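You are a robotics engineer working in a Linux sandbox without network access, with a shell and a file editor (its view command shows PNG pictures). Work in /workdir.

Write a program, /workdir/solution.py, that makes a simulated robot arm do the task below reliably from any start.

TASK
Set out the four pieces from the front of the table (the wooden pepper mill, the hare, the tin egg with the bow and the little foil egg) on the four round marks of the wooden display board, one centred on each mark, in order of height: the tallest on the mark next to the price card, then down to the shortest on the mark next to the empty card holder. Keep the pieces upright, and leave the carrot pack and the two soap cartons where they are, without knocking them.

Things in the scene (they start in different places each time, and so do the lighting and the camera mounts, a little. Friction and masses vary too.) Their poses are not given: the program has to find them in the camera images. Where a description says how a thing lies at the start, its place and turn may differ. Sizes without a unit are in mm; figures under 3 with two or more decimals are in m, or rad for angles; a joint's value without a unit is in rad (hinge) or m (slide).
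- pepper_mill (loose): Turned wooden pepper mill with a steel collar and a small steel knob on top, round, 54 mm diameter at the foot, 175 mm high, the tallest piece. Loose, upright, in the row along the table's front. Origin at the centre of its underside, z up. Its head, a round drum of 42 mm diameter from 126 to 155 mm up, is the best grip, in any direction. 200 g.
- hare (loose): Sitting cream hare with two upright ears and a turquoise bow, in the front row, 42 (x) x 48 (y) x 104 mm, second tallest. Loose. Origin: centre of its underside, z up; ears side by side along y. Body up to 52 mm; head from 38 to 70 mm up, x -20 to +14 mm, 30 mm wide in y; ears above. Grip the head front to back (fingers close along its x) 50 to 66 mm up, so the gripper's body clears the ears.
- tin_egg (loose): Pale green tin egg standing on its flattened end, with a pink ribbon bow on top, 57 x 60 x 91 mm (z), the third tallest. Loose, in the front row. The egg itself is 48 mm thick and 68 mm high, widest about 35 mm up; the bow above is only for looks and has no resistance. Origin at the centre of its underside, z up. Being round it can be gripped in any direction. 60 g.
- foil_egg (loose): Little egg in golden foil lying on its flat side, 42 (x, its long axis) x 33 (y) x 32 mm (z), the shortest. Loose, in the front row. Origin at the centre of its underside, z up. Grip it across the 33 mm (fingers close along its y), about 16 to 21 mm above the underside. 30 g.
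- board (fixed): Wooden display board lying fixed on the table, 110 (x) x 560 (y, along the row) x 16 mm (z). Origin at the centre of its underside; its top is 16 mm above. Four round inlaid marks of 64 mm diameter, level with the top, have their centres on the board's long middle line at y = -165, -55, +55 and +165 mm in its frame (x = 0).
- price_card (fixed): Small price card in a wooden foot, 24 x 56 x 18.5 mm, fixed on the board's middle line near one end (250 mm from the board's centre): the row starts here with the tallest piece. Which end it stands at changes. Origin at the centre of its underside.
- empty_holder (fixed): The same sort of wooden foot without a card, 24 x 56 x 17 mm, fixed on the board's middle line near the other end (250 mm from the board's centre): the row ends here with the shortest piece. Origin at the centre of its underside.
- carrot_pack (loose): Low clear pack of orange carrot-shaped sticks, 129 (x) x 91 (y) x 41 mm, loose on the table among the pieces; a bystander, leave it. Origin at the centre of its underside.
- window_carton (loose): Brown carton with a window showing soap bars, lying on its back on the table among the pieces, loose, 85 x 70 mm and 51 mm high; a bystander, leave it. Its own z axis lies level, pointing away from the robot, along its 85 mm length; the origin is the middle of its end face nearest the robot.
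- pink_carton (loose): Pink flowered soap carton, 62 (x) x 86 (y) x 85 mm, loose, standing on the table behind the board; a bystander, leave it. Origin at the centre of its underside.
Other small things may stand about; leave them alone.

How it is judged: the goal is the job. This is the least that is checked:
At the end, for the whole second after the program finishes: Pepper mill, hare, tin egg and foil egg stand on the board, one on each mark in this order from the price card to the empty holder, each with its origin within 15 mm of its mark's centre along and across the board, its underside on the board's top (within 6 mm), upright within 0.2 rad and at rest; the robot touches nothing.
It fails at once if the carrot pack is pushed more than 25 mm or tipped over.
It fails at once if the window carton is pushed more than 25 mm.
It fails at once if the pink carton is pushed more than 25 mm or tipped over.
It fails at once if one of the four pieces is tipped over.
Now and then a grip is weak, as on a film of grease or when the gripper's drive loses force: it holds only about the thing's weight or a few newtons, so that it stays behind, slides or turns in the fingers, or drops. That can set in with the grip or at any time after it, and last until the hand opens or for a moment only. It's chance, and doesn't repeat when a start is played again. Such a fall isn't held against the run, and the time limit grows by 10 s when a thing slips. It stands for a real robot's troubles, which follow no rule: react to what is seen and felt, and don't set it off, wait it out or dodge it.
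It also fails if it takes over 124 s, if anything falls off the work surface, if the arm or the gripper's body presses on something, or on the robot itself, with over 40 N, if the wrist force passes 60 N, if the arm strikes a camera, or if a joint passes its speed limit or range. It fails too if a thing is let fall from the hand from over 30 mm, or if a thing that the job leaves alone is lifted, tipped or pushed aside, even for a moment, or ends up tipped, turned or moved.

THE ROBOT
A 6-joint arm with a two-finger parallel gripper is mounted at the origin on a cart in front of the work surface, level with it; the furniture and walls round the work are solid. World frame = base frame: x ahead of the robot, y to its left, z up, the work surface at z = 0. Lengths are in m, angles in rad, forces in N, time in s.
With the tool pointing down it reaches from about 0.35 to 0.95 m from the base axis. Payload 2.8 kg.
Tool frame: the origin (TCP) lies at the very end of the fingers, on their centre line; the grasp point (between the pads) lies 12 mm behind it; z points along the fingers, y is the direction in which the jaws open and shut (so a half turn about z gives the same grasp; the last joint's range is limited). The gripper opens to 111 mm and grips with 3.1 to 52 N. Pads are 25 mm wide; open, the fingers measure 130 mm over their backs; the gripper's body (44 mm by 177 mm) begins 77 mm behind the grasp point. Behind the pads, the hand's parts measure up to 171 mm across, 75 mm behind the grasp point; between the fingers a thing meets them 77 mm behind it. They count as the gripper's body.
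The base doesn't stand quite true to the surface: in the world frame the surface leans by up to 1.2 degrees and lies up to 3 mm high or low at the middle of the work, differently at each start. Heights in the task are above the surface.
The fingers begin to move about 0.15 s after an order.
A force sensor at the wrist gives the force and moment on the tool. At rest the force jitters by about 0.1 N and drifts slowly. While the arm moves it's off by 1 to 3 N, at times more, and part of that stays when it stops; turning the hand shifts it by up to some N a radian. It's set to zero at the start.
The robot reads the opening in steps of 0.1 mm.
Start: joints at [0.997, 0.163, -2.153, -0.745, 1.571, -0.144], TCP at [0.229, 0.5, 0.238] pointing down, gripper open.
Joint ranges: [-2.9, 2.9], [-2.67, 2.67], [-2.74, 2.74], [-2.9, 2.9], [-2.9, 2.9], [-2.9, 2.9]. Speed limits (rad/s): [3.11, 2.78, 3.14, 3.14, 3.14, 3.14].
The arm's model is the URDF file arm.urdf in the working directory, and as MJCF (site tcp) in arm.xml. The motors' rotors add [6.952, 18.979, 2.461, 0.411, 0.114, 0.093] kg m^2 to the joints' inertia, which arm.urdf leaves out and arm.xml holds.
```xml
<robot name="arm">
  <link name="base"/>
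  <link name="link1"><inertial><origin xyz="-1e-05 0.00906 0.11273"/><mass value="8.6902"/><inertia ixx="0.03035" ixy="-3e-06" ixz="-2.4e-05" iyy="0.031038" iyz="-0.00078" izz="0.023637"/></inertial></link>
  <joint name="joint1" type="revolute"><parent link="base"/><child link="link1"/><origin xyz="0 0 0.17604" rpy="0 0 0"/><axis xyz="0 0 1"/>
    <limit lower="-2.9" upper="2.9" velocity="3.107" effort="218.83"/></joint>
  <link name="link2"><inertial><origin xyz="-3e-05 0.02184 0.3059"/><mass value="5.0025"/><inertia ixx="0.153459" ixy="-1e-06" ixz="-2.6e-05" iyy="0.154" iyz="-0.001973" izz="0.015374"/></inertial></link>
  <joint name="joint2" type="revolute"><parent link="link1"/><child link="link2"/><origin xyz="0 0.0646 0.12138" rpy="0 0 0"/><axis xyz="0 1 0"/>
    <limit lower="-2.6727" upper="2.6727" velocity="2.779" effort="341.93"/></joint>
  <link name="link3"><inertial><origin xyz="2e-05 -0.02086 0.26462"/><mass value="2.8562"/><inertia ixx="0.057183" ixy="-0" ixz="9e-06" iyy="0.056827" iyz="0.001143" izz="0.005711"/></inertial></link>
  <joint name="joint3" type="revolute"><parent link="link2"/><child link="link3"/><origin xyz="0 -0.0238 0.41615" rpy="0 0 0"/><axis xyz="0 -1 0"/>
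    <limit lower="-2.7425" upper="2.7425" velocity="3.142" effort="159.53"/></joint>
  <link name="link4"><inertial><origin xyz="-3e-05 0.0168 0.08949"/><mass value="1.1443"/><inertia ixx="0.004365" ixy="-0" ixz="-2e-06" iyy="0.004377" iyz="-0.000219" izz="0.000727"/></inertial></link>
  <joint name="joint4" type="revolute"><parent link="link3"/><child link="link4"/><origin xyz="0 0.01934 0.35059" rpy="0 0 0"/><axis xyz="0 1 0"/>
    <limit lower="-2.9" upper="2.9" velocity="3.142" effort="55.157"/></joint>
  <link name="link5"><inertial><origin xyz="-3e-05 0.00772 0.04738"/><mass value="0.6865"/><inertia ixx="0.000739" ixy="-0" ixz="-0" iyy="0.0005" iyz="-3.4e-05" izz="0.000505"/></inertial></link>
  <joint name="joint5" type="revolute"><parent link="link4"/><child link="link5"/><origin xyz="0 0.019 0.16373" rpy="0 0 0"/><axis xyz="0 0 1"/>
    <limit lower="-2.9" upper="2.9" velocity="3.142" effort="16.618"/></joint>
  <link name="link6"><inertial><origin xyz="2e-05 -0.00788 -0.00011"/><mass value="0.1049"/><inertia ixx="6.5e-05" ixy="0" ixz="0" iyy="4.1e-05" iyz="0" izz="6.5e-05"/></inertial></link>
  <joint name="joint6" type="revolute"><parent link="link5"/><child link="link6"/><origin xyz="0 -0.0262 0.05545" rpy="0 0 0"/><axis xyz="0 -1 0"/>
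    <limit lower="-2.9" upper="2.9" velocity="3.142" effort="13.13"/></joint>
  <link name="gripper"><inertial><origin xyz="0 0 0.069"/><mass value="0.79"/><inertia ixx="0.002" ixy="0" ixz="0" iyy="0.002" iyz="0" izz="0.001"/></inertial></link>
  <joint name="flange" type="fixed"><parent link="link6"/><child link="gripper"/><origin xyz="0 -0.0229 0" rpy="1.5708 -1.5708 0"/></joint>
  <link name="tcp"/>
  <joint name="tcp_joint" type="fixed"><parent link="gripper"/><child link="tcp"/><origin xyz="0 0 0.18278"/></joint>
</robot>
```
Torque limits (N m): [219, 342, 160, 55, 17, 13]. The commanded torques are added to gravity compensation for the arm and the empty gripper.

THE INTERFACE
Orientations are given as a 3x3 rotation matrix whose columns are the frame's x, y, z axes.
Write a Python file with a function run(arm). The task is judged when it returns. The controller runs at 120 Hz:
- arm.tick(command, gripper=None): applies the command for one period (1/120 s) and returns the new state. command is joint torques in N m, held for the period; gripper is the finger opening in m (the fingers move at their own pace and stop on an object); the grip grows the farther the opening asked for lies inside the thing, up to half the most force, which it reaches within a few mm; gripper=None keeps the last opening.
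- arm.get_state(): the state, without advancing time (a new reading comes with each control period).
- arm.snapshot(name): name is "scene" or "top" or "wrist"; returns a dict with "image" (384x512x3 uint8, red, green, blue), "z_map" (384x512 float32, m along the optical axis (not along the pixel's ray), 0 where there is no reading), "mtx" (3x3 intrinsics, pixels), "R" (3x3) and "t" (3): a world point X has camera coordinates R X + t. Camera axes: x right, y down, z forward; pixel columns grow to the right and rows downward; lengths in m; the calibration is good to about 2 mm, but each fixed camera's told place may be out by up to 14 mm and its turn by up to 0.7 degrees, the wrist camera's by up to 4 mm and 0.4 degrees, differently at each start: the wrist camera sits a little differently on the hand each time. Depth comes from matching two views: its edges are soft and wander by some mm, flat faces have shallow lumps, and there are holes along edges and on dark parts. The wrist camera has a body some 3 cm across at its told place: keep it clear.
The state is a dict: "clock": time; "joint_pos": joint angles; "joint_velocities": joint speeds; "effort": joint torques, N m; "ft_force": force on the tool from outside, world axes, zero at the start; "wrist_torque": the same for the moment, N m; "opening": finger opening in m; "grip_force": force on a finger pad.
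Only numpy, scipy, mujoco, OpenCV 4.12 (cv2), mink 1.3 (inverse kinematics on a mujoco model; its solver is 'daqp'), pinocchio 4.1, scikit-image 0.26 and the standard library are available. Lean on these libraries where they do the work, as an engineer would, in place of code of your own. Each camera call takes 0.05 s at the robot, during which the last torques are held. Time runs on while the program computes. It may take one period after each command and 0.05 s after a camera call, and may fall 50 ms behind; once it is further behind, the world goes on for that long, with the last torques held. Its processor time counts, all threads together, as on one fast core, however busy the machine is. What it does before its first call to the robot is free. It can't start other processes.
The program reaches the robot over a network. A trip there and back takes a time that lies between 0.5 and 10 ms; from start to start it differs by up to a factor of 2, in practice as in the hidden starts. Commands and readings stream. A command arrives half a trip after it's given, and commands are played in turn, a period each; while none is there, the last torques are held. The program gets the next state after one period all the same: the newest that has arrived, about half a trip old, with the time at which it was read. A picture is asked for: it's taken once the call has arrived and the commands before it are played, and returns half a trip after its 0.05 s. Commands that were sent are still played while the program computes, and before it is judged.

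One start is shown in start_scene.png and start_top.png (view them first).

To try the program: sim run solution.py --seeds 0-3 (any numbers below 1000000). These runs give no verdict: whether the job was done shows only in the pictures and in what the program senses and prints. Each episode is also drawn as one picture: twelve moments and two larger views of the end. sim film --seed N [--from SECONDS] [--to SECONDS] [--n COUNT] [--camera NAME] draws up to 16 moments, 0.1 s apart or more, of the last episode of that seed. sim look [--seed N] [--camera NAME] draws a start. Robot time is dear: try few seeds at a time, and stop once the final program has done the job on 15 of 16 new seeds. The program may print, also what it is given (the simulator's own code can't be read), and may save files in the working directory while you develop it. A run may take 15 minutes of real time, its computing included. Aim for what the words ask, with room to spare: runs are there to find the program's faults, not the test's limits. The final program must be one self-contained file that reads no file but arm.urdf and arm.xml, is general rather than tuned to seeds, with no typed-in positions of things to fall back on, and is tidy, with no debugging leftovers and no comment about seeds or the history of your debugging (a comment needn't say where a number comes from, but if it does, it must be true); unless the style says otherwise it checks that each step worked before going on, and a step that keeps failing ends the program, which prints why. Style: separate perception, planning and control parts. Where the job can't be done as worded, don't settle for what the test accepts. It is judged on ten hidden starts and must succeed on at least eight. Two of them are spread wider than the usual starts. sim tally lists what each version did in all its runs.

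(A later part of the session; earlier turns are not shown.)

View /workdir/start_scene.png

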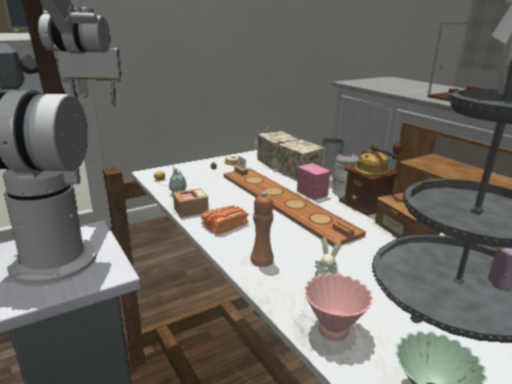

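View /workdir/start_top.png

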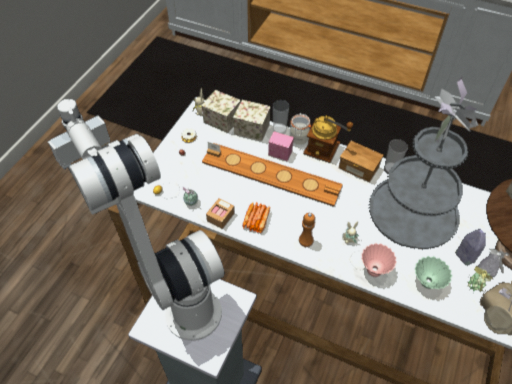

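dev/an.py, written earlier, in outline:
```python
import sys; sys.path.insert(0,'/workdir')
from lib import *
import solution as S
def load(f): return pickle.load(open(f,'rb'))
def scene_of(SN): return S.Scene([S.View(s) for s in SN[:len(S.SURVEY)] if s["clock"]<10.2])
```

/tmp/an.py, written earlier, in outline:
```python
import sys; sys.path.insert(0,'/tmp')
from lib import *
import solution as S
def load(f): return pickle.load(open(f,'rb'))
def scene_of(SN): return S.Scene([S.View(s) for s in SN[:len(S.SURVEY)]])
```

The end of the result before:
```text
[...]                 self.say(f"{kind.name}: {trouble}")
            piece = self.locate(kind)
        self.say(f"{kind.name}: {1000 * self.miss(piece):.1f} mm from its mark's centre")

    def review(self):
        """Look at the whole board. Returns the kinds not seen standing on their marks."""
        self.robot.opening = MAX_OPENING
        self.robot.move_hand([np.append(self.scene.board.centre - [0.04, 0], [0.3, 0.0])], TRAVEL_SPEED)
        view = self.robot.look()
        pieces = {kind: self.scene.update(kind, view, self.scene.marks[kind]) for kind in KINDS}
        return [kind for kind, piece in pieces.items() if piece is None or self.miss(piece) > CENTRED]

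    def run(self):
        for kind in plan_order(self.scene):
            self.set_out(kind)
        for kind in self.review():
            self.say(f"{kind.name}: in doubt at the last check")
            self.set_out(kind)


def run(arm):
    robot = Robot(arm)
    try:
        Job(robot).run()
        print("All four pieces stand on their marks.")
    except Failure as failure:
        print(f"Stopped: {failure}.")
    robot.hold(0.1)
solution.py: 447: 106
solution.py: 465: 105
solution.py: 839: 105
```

```bash
cd /workdir; sed -n 345,782p solution.py; cat > dev/v16.py <<'E'
from an import *
import dataclasses
ofp=S.fit_piece
for f in sorted(glob.glob('old/r_*')+glob.glob('data/r_*')):
    L,SN,EV=load(f); V=[S.View(s) for s in SN[:EV[0][2]+1]]; sc=S.Scene(V); P,C=sc.calibration.cloud(V); out=[]
    for k in S.KINDS:
        def fp(*a):
            r=ofp(*a)
            if r and np.linalg.norm(r[0].origin-sc.pieces[k].origin)>.004: out.append((k.name,r[0].origin,r[1]))
            return r
        S.fit_piece=fp; S.find_piece(k,P,C,sc.board,np.ones(S.MAP_SHAPE,bool)); S.fit_piece=ofp
    b=sc.board; R=[v.cloud(v.depth>.19) for v in V]; Q=np.concatenate([S.transform(sc.calibration.camera(v),r[0])[S.is_grey(r[1])] for v,r in zip(V,R)]); Q=Q[(Q[:,2]>.038)&(Q[:,2]<.086)]; l=(Q[:,:2]-b.centre)@S.turn(b.angle)
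    print(f,'decoys',out,'card',[int(np.sum(S.box_distance(l-[e,0],(.025,.012))<0)) for e in (-.25,.25)])
for d in (0.0065,0.012,0.03):
  for k in S.KINDS:
    fu=sc.after(S.KINDS); p=fu.pieces[k]; o=p.origin+[d,0]; p=dataclasses.replace(p,origin=o,grip=o); fu.pieces[k]=p
    try: g=S.plan_grasp(fu,p); r=S.plan_carry(fu,p,g); print(k.name,d,len(r.poses),r.poses[0]-g.pose,r.poses[-1,:2]-sc.marks[k],g.width,round(g.clearance,3))
    except S.Failure as e: print(e)
E
OMP_NUM_THREADS=1 OPENBLAS_NUM_THREADS=1 python dev/v16.py
```

```text

def fit_piece(kind, points, colours, near, board):
    """Fit an upright piece to the points round near. Returns it and its misfit, or None."""
    ground = float(board.ground(near))
    away = np.hypot(points[:, 0] - near[0], points[:, 1] - near[1])
    close = away < kind.radius + 0.005
    points, colours, away = points[close] - [0, 0, ground], colours[close], away[close]
    in_band = (points[:, 2] > kind.band[0]) & (points[:, 2] < kind.band[1])
    if in_band.sum() < 40 or not has_colour_of(kind, colours[in_band]):
        return None
    tops = np.sort(points[away < kind.radius, 2])[-5:]
    if len(tops) < 5 or not -0.014 < tops[0] - kind.height < 0.008:
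        return None
    part = points[in_band][::1 + in_band.sum() // 600]
    ears = points[points[:, 2] > 0.078, :2]
    yaw = long_axis(ears if kind is HARE else points[in_band, :2])

    def distances(centre):
        local = np.column_stack([(part[:, :2] - centre) @ turn(yaw),
                                 np.maximum(part[:, 2] - kind.core, 0)]) / kind.axes
        size = np.linalg.norm(local, axis=1)
        return size * (size - 1) / np.linalg.norm(local / kind.axes, axis=1)

    fit = least_squares(distances, part[:, :2].mean(axis=0), loss="cauchy", f_scale=0.001,
                        x_scale=0.01, ftol=1e-5)
    misfit = np.median(np.abs(fit.fun))
    if misfit > 0.0022:
        return None
    origin = grip = fit.x
    if kind is HARE:
        across = unit(yaw + np.pi / 2)
        backward = across * np.sign((ears.mean(axis=0) - grip) @ across)
        origin = grip + HARE_HEAD_OFFSET * backward
    return Piece(kind, origin, grip, ground, yaw), misfit


def find_piece(kind, points, colours, board, region):
    """The best match for an upright piece of this kind within region (a map mask), or None."""
    raised = points[:, 2] > 0.01
    points, colours = points[raised], colours[raised]
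    above_ground = height_map(points) - board.ground(MAP_XY)
    matches = []
    # The higher of the two slices parts a piece from a neighbour that stands very close.
    for level in (kind.band[0] + 0.003, kind.band[1] - 0.008):
        labels, _ = ndimage.label(above_ground > level, np.ones((3, 3)))
        for label, box in enumerate(ndimage.find_objects(labels), start=1):
            xy = MAP_XY[box][labels[box] == label]
            centre = xy.mean(axis=0)
            if len(xy) > 12 and np.ptp(xy, axis=0).max() < 0.075 and region[cell_of(centre)]:
                matches.append(fit_piece(kind, points, colours, centre, board))
    matches = [match for match in matches if match]
    return min(matches, key=lambda match: match[1])[0] if matches else None


def disc(centre, radius):
    return np.linalg.norm(MAP_XY - centre, axis=-1) < radius


def fixed_heights(points, heights, board, pieces):
    """The height map without the pieces, and with bare table and board made flat."""
    ground = board.ground(MAP_XY)
    raised = heights > ground + 0.006
    raised &= (heights > ground + 0.025) | (mean_heights(points) > ground + 0.004)
    raised &= (heights > BOARD_TOP + 0.006) | (np.abs(board.outside(MAP_XY)) > 0.008)
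    for piece in pieces:
        raised &= ~disc(piece.origin, piece.kind.radius + 0.008)
        labels, _ = ndimage.label(raised, np.ones((3, 3)))
        # A blob that stays close to the piece is a ribbon's end or a fringe of its outline.
        raised &= np.isin(labels, labels[~disc(piece.origin, piece.kind.radius + 0.025)])
    return np.where(raised, heights, ground)


class Scene:
    """What is known of the table: the board, its marks, the pieces and all other things."""

    def __init__(self, views):
        self.calibration, self.board = calibrate(views)
        points, colours = self.calibration.cloud(views)
        self.marks = dict(zip(KINDS, marks_from_card(self.board, self.calibration, views)))
        heights = height_map(points)
        self.tabletop = ndimage.binary_fill_holes(ndimage.binary_closing(heights > -0.006))
        in_front = self.board.behind(MAP_XY) < BOARD_WIDTH
        self.pieces = {}
        for kind in KINDS:
            piece = find_piece(kind, points, colours, self.board, in_front)
            if piece is None:
                raise Failure(f"the {kind.name} is not to be seen")
            self.pieces[kind] = piece
        self.fixed = fixed_heights(points, heights, self.board, self.pieces.values())

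    def heights(self, without=None):
        """The height map with the pieces where they now stand."""
        heights = self.fixed.copy()
        for kind, piece in self.pieces.items():
            if kind is not without:
                heights[disc(piece.origin, kind.radius + 0.002)] = piece.ground + kind.height
        return heights

    def after(self, kinds):
        """The scene as it will be once these pieces stand on their marks."""
        future = copy.copy(self)
        future.pieces = self.pieces | {
            kind: replace(self.pieces[kind], origin=self.marks[kind], ground=BOARD_TOP) for kind in kinds}
        return future

    def update(self, kind, view, near):
        """Find a piece anew in a view. Returns it, or None."""
        points, colours = self.calibration.cloud([view])
        piece = find_piece(kind, points, colours, self.board, disc(near, 0.15))
        if piece is not None:
            self.pieces[kind] = piece
        return piece


class HeldShape:
    """How a piece looks to the wrist camera just after it was gripped."""

    def __init__(self, view, calibration, piece):
        near = view.sound() & (view.depth < HAND_DEPTH + 0.05)
        points = transform(calibration.camera(view), view.cloud(near)[0])
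        inside = ((np.linalg.norm(points[:, :2] - piece.grip, axis=1) < min(piece.kind.axes[:2]) - 0.002)
                  & (points[:, 2] > piece.ground + piece.kind.band[0])
                  & (points[:, 2] < piece.ground + piece.kind.height + 0.003))
        self.mask = np.zeros_like(near)
        self.mask[near] = inside
        self.depth = cv2.medianBlur(view.depth, 5)[self.mask]
        self.seen = len(self.depth) >= 100

    def shift(self, view):
        """About how far the piece has moved in the hand since."""
        depth = cv2.medianBlur(view.depth, 5)[self.mask]
        change = np.abs(depth - self.depth)[depth > 0]
        return np.percentile(change, 65) if len(change) else np.inf


# ======================================================================================
# Planning
# ======================================================================================

TRAVEL_HEIGHT = 0.225        # of the TCP when the hand is empty: above the mill on the board
CARRY_GAP = 0.008            # under a carried piece, so that it cannot fall far
CARRY_SPEED, STEP_SPEED, TURN_SPEED = 0.11, 0.07, 0.9
MAX_OPENING = 0.111
MIN_CLEARANCE = 0.003        # beside the open fingers
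MIN_RADIUS = 0.415           # nearer to the base, the elbow comes close to its limit
MAX_TWIST = np.radians(115)  # of the hand from pointing its camera away from the base


@dataclass(frozen=True)
class Part:
    """A rounded rectangle in the hand's plan view, solid from its underside upwards."""
    centre: tuple
    half_size: tuple
    rounding: float
    underside: float     # above the TCP

    def distance(self, local):
        return box_distance(local - self.centre, self.half_size) - self.rounding


def hand_parts(opening):
    """The fingers, their carriages, the body, the camera and the wrist."""
    return [Part((0, 0), (0.0125, opening / 2 + 0.010), 0, 0.0),
            Part((0, 0), (0.0125, opening / 2 + 0.014), 0, 0.035),
            Part((0, 0), (0.022, opening / 2 + 0.030), 0, 0.078),
            Part((0, 0), (0.022, 0.0885), 0, 0.089),
            Part((0.076, -0.012), (0, 0), 0.022, 0.141),
            Part((0, 0), (0, 0), 0.055, 0.175)]


def loaded_parts(kind, width):
    return hand_parts(width) + [Part((0, 0), (0, 0), kind.radius, -kind.tcp_height)]


def raised_cells(heights, xy, above):
    """Places and heights of the cells higher than above that a hand at xy could meet."""
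    chosen = (heights > above) & disc(xy, 0.135)
    return MAP_XY[chosen], heights[chosen]


def side_clearances(heights, position, yaws, opening):
    """For each yaw, the least gap beside the hand as it comes straight down to position."""
    xy, tops = raised_cells(heights, position[:2], position[2] - 0.002)
    local = np.stack([(xy - position[:2]) @ turn(yaw) for yaw in yaws])
    gaps = np.full(len(yaws), 0.05)
    for part in hand_parts(opening):
        level = tops > position[2] + part.underside - (0.006 if part.underside else 0.002)
        gaps = np.minimum(gaps, part.distance(local[:, level]).min(axis=1, initial=1.0))
    return gaps


def lowest_heights(heights, poses, parts, margin):
    """For each (x, y, yaw), the TCP height at which the parts would touch what is below."""
    lowest = np.full(len(poses), -min(part.underside for part in parts))
    chosen = heights > 0
    cells, cell_tops = MAP_XY[chosen], heights[chosen]
    for i, (x, y, yaw) in enumerate(poses):
        near = (np.abs(cells[:, 0] - x) < 0.125) & (np.abs(cells[:, 1] - y) < 0.125)
        local, tops = (cells[near] - [x, y]) @ turn(yaw), cell_tops[near]
        for part in parts:
            high = tops - part.underside > lowest[i]
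            under = tops[high][part.distance(local[high]) < margin]
            lowest[i] = max(lowest[i], under.max(initial=-1.0) - part.underside)
    return lowest


def twist(xy, yaw):
    return yaw - np.arctan2(xy[..., 1], xy[..., 0])


@dataclass(frozen=True)
class Grasp:
    pose: np.ndarray
    width: float         # of the piece between the pads
    opening: float       # of the fingers on the way down
    clearance: float


@dataclass(frozen=True)
class Route:
    poses: np.ndarray
    durations: np.ndarray    # from each pose to the next
    cost: float


def best_grasp(heights, position, yaws, penalties, width):
    """The best of the yaws, with the fingers opened less wide if room is short."""
    allowed = np.abs(twist(position, yaws)) < MAX_TWIST
    yaws, penalties = yaws[allowed], penalties[allowed]
    for play in (0.012, 0.009, 0.006):
        gaps = side_clearances(heights, position, yaws, width + 2 * play)
        best = np.argmax(np.minimum(gaps, 0.02) - penalties)
        if gaps[best] > play - 0.002:
            break
    return Grasp(np.append(position, yaws[best]), width, width + 2 * play, gaps[best])


def plan_grasp(scene, piece):
    """A grip with room beside the fingers, the jaws across the board if the choice is free."""
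    kind, heights = piece.kind, scene.heights(without=piece.kind)
    position = np.append(piece.grip, piece.ground + kind.tcp_height)
    if kind.width == kind.cross_width:
        skews, choices = 0.0, [(np.radians(np.arange(-180, 180, 6)), kind.width)]
    else:
        skews = np.tile(np.radians([0, -6, 6, -12, 12]), 2)
        square = piece.yaw + skews + np.repeat([0, np.pi], 5)
        choices = [(wrap(square), kind.width), (wrap(square + np.pi / 2), kind.cross_width)]
    for yaws, width in choices:
        penalties = (0.04 * np.abs(skews) + 0.004 * np.abs(np.sin(yaws - scene.board.angle))
                     + 0.001 * np.abs(twist(position, yaws)))
        grasp = best_grasp(heights, position, yaws, penalties, width)
        if grasp.clearance >= MIN_CLEARANCE:
            return grasp
    raise Failure(f"there is no room for the fingers beside the {kind.name}")


def plan_release(scene, kind, pose, width):
    """How wide the fingers can open at pose without touching anything."""
    heights = scene.heights(without=kind)
    room = side_clearances(heights, pose[:3], pose[3:], width)[0]
    return width + 2 * np.clip(room - MIN_CLEARANCE, 0.004, 0.012)


def plan_transit(scene, start, goal):
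    """Hand poses from start to above goal, clear of all that stands on the table."""
    line = np.linspace(np.delete(start, 2), np.delete(goal, 2), 12)
    tall = scene.heights()
    tall[tall < 0.15] = 0
    height = max(TRAVEL_HEIGHT, lowest_heights(tall, line, hand_parts(MAX_OPENING), 0.015).max() + 0.02)
    ends = np.insert(line[[0, -1]], 2, height, axis=1)
    return ends if height > start[2] + 0.01 else ends[1:]


def route_costs(scene, kind, parts, heights, yaws):
    """Cost per metre of carrying a piece low, for each yaw and each cell of the map."""
    top_level = BOARD_TOP + kind.tcp_height
    in_the_way = [(heights > top_level + part.underside + 0.002).astype(np.uint8) for part in parts]
    from_edge = CELL * ndimage.distance_transform_edt(scene.tabletop)
    on_step = np.abs(scene.board.outside(MAP_XY)) < kind.radius + 0.012
    base = (1.0 + 20.0 * (from_edge < 0.06) + 300.0 * disc(np.zeros(2), MIN_RADIUS)
            + 4.0 * (scene.board.behind(MAP_XY) > BOARD_WIDTH / 4))
    offsets = CELL * (np.stack(np.indices((51, 51)), axis=-1) - 25)
    costs = []
    for yaw in yaws:
        blocked = np.zeros(MAP_SHAPE, np.uint8)
        for part, things in zip(parts, in_the_way):
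            blocked |= cv2.dilate(things, (part.distance(offsets @ turn(yaw)) < 0).astype(np.uint8))
        room = CELL * cv2.distanceTransform(1 - blocked, cv2.DIST_L2, 5)
        # With the jaws across the board's edge, the pads keep a piece that slips from toppling off.
        costs.append(base + on_step * (4.0 + 6.0 * abs(np.sin(yaw - scene.board.angle)))
                     + 2.0 * np.exp(-room / 0.03) + 60.0 * np.exp(-room / 0.008) + 60.0 * (room < 0.006)
                     + 300.0 * (np.abs(twist(MAP_XY, yaw)) > MAX_TWIST + 0.2))
    return np.array(costs)


def cheapest_route(costs, spacing, start, goal, end_costs):
    """Dijkstra's search on a (yaw, x, y) grid, to the goal cell at whichever yaw is best."""
    nodes = np.arange(costs.size).reshape(costs.shape)
    sources, targets, weights = [], [], []
    for move in ((0, 1, 0), (0, 0, 1), (0, 1, 1), (0, 1, -1), (1, 0, 0)):
        a = tuple(slice(max(-d, 0), n - max(d, 0)) for d, n in zip(move, costs.shape))
        b = tuple(slice(max(d, 0), n - max(-d, 0)) for d, n in zip(move, costs.shape))
        sources.append(nodes[a].ravel())
        targets.append(nodes[b].ravel())
        weights.append((0.5 * spacing * np.linalg.norm(move) * (costs[a] + costs[b])).ravel())
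    graph = sparse.csr_matrix((np.concatenate(weights),
                               (np.concatenate(sources), np.concatenate(targets))),
                              shape=(costs.size, costs.size))
    totals, before = dijkstra(graph, directed=False, indices=nodes[start], return_predecessors=True)
    ends = nodes[:, goal[0], goal[1]]
    totals = totals[ends] + end_costs
    route = [ends[np.argmin(totals)]]
    while before[route[-1]] >= 0:
        route.append(before[route[-1]])
    return np.column_stack(np.unravel_index(route[::-1], costs.shape)), totals.min()


def plan_carry(scene, piece, grasp):
    """A low route for the hand, from just above the grip to just above the piece's mark."""
    kind, mark, start = piece.kind, scene.marks[piece.kind], grasp.pose
    heights, parts = scene.heights(without=kind), loaded_parts(kind, grasp.width)
    turns = np.radians(np.arange(-240, 241, 12))
    turns = turns[(np.abs(start[3] + turns) < MAX_TWIST) | (np.abs(turns) < 1.0)]
    yaws = start[3] + turns
    release = np.append(mark, BOARD_TOP + kind.tcp_height)
    gaps = side_clearances(heights, release, yaws, grasp.opening)
    end_costs = 20.0 * np.maximum(0.025 - gaps, 0) + 1000.0 * (gaps < 0.006)

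    stride = 2
    costs = route_costs(scene, kind, parts, heights, yaws)[:, ::stride, ::stride]
    ends = np.array([cell_of(start[:2]), cell_of(mark)]) // stride
    low, high = np.maximum(ends.min(axis=0) - 16, 0), ends.max(axis=0) + 17
    route, cost = cheapest_route(costs[:, low[0]:high[0], low[1]:high[1]], stride * CELL,
                                 (np.argmin(np.abs(turns)), *(ends[0] - low)), ends[1] - low, end_costs)
    if gaps[route[-1, 0]] < 0.006:
        raise Failure(f"there is no room for the hand at the {kind.name}'s mark")
    cells = stride * (route[:, 1:] + low)
    path = np.column_stack([MAP_XY[cells[:, 0], cells[:, 1]], yaws[route[:, 0]]])
    goal = mark + turn(turns[route[-1, 0]]) @ (piece.grip - piece.origin)
    path = np.vstack([np.delete(start, 2), path[1:-1], np.append(goal, path[-1, 2])])
    path = np.pad(path, ((4, 4), (0, 0)), mode="reflect", reflect_type="odd")
    path = ndimage.gaussian_filter1d(path, 1.5, axis=0, radius=4)[4:-4]

    needed = lowest_heights(heights, path, parts, 0.004) + CARRY_GAP
    needed = ndimage.maximum_filter1d(needed, 3)
    steps = np.linalg.norm(np.diff(path[:, :2], axis=0), axis=1)
    along = np.append(0, np.cumsum(steps))
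    z = np.max(needed - np.abs(along[:, None] - along), axis=1)
    fall = z - kind.tcp_height - scene.board.ground(path[:, :2])
    speeds = np.where(np.maximum(fall[1:], fall[:-1]) > CARRY_GAP + 0.002, STEP_SPEED, CARRY_SPEED)
    durations = np.maximum(np.hypot(steps, np.diff(z)) / speeds,
                           np.abs(np.diff(path[:, 2])) / TURN_SPEED)
    return Route(np.insert(path, 2, z, axis=1), np.maximum(durations, 0.01), cost)


def plan_order(scene):
    """An order in which no piece is hemmed in or has its way barred; by height if that will do."""
    @cache
    def difficulty(kind, placed):
        future, piece = scene.after(placed), scene.pieces[kind]
        try:
            grasp = plan_grasp(future, piece)
            route = plan_carry(future, piece, grasp)
        except Failure:
            return 1000.0
        return (route.cost - 2.0 * np.linalg.norm(piece.origin - scene.marks[kind])
                + 200.0 * max(0.010 - grasp.clearance, 0) + 10.0 * (grasp.width != kind.width))

    def difficulties(order):
        return (difficulty(kind, frozenset(order[:i])) for i, kind in enumerate(order))

    for order in permutations(KINDS):
        if all(value < 1.3 for value in difficulties(order)):
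            return order
    return min(permutations(KINDS), key=lambda order: sum(difficulties(order)))


def plan_refuge(scene, kind, route, pose, onward):
    """Pose, and the route from there, onward or back, to the first flat and bare ground."""
    xy = route.poses[:, :2]
    from_things = CELL * ndimage.distance_transform_edt(
        scene.heights(without=kind) <= scene.board.ground(MAP_XY))
    outside = scene.board.outside(xy)
    index = np.argmin(np.linalg.norm((route.poses - pose) * [1, 1, 1, 0.05], axis=1))
    # A piece that has to be pushed onto the board trails its foot, so it is taken well in.
    inset = 0.6 * kind.radius if outside[index] < -0.6 * kind.radius else kind.radius + 0.015
    # Fingers that reach below the board's top need room beside it.
    offset = kind.radius + (0.018 if kind.tcp_height < BOARD_TOP else 0.0)
    safe = ((outside > offset) | (outside < -inset)) & (from_things[cell_of(xy)] > kind.radius)
    safe[[0, -1]] = True
    poses = [pose]
    while not safe[index]:
        index += 1 if onward else -1
        poses.append(route.poses[index])
    return np.array(poses)


# ======================================================================================
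# Control
# ======================================================================================

PERIOD = 1 / 120
LEAD = 0.012                 # from a reading to the middle of the command that answers it
STIFFNESS, DAMPING, INTEGRAL = 400.0, 32.0, 1200.0           # per unit of inertia
DRY_FRICTION = np.array([14.1, 22.2, 11.0, 4.14, 0.93, 0.69])     # N m, measured on the arm
VISCOUS_FRICTION = np.array([17.2, 29.2, 7.2, 2.0, 0.41, 0.32])   # N m s/rad, likewise
JOINT_SPEED = 1.6


class Robot:
    """Trajectory tracking by computed torque, and the gripper."""

    def __init__(self, arm):
        self.model = mujoco.MjModel.from_xml_path("arm.xml")
        self.model.opt.gravity[:] = 0            # the arm compensates gravity itself
        self.model.opt.disableflags |= mujoco.mjtDisableBit.mjDSBL_CONSTRAINT
        self.data = mujoco.MjData(self.model)
        self.configuration = mink.Configuration(self.model)
        self.tcp_task = mink.FrameTask("tcp", "site", position_cost=1.0, orientation_cost=0.3)
        self.arm = arm
        self.state = arm.get_state()
        self.target = self.state["joint_pos"].copy()
        self.opening = self.state["opening"]
        self.integral = np.zeros(6)
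        self.force = np.zeros(3)                 # the wrist force, smoothed
        self.slow_force = np.zeros(3)            # the same, smoothed much more
        self.table = np.eye(4)

    @property
    def clock(self):
        return self.state["clock"]

    def frame(self):
        """The tool frame at the joints' target."""
        self.configuration.update(self.target)
        tcp = self.configuration.get_transform_frame_to_world("tcp", "site")
        return np.linalg.inv(self.table) @ tcp.as_matrix()

data/r_1799218471965.pkl decoys [('tin egg', array([ 0.3796, -0.3847]), np.float64(0.0017303028533317828)), ('tin egg', array([ 0.3796, -0.3847]), np.float64(0.0017303028533317828))] card [0, 897]
data/r_1799218480275.pkl decoys [] card [0, 995]
data/r_1799218512898.pkl decoys [('foil egg', array([0.2667, 0.4597]), np.float64(0.0021381673348578327))] card [404, 0]
data/r_1799218523788.pkl decoys [] card [0, 502]
old/r_1799215952266.pkl decoys [] card [640, 1]
old/r_1799216192237.pkl decoys [] card [681, 0]
old/r_1799216233736.pkl decoys [] card [599, 0]
old/r_1799216298152.pkl decoys [] card [1313, 0]
old/r_1799216304945.pkl decoys [] card [0, 624]
old/r_1799216785764.pkl decoys [] card [446, 0]
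old/r_1799216886456.pkl decoys [] card [0, 64]
old/r_1799217516879.pkl decoys [] card [401, 0]
old/r_1799217571505.pkl decoys [] card [0, 1030]
pepper mill 0.0065 2 [0.    0.    0.008 0.   ] [0. 0.] 0.042 0.05
hare 0.0065 2 [0.    0.    0.008 0.   ] [0. 0.] 0.034 0.05
tin egg 0.0065 2 [ 0.    -0.     0.008  0.   ] [ 0. -0.] 0.048 0.049
foil egg 0.0065 2 [0.    0.    0.008 0.   ] [-0.  0.] 0.042 0.043
pepper mill 0.012 3 [0.    0.    0.008 0.   ] [0. 0.] 0.042 0.05
hare 0.012 3 [0.    0.    0.008 0.   ] [0. 0.] 0.034 0.047
tin egg 0.012 3 [ 0.    -0.     0.008  0.   ] [ 0. -0.] 0.048 0.044
foil egg 0.012 2 [0.    0.    0.008 0.   ] [-0.  0.] 0.042 0.044
pepper mill 0.03 5 [0.    0.    0.008 0.   ] [0. 0.] 0.042 0.05
hare 0.03 5 [0.    0.    0.008 0.   ] [0. 0.] 0.034 0.029
tin egg 0.03 5 [ 0.    -0.     0.008  0.   ] [ 0. -0.] 0.048 0.026
foil egg 0.03 7 [-0.     0.     0.008  0.   ] [-0.  0.] 0.033 0.011
```

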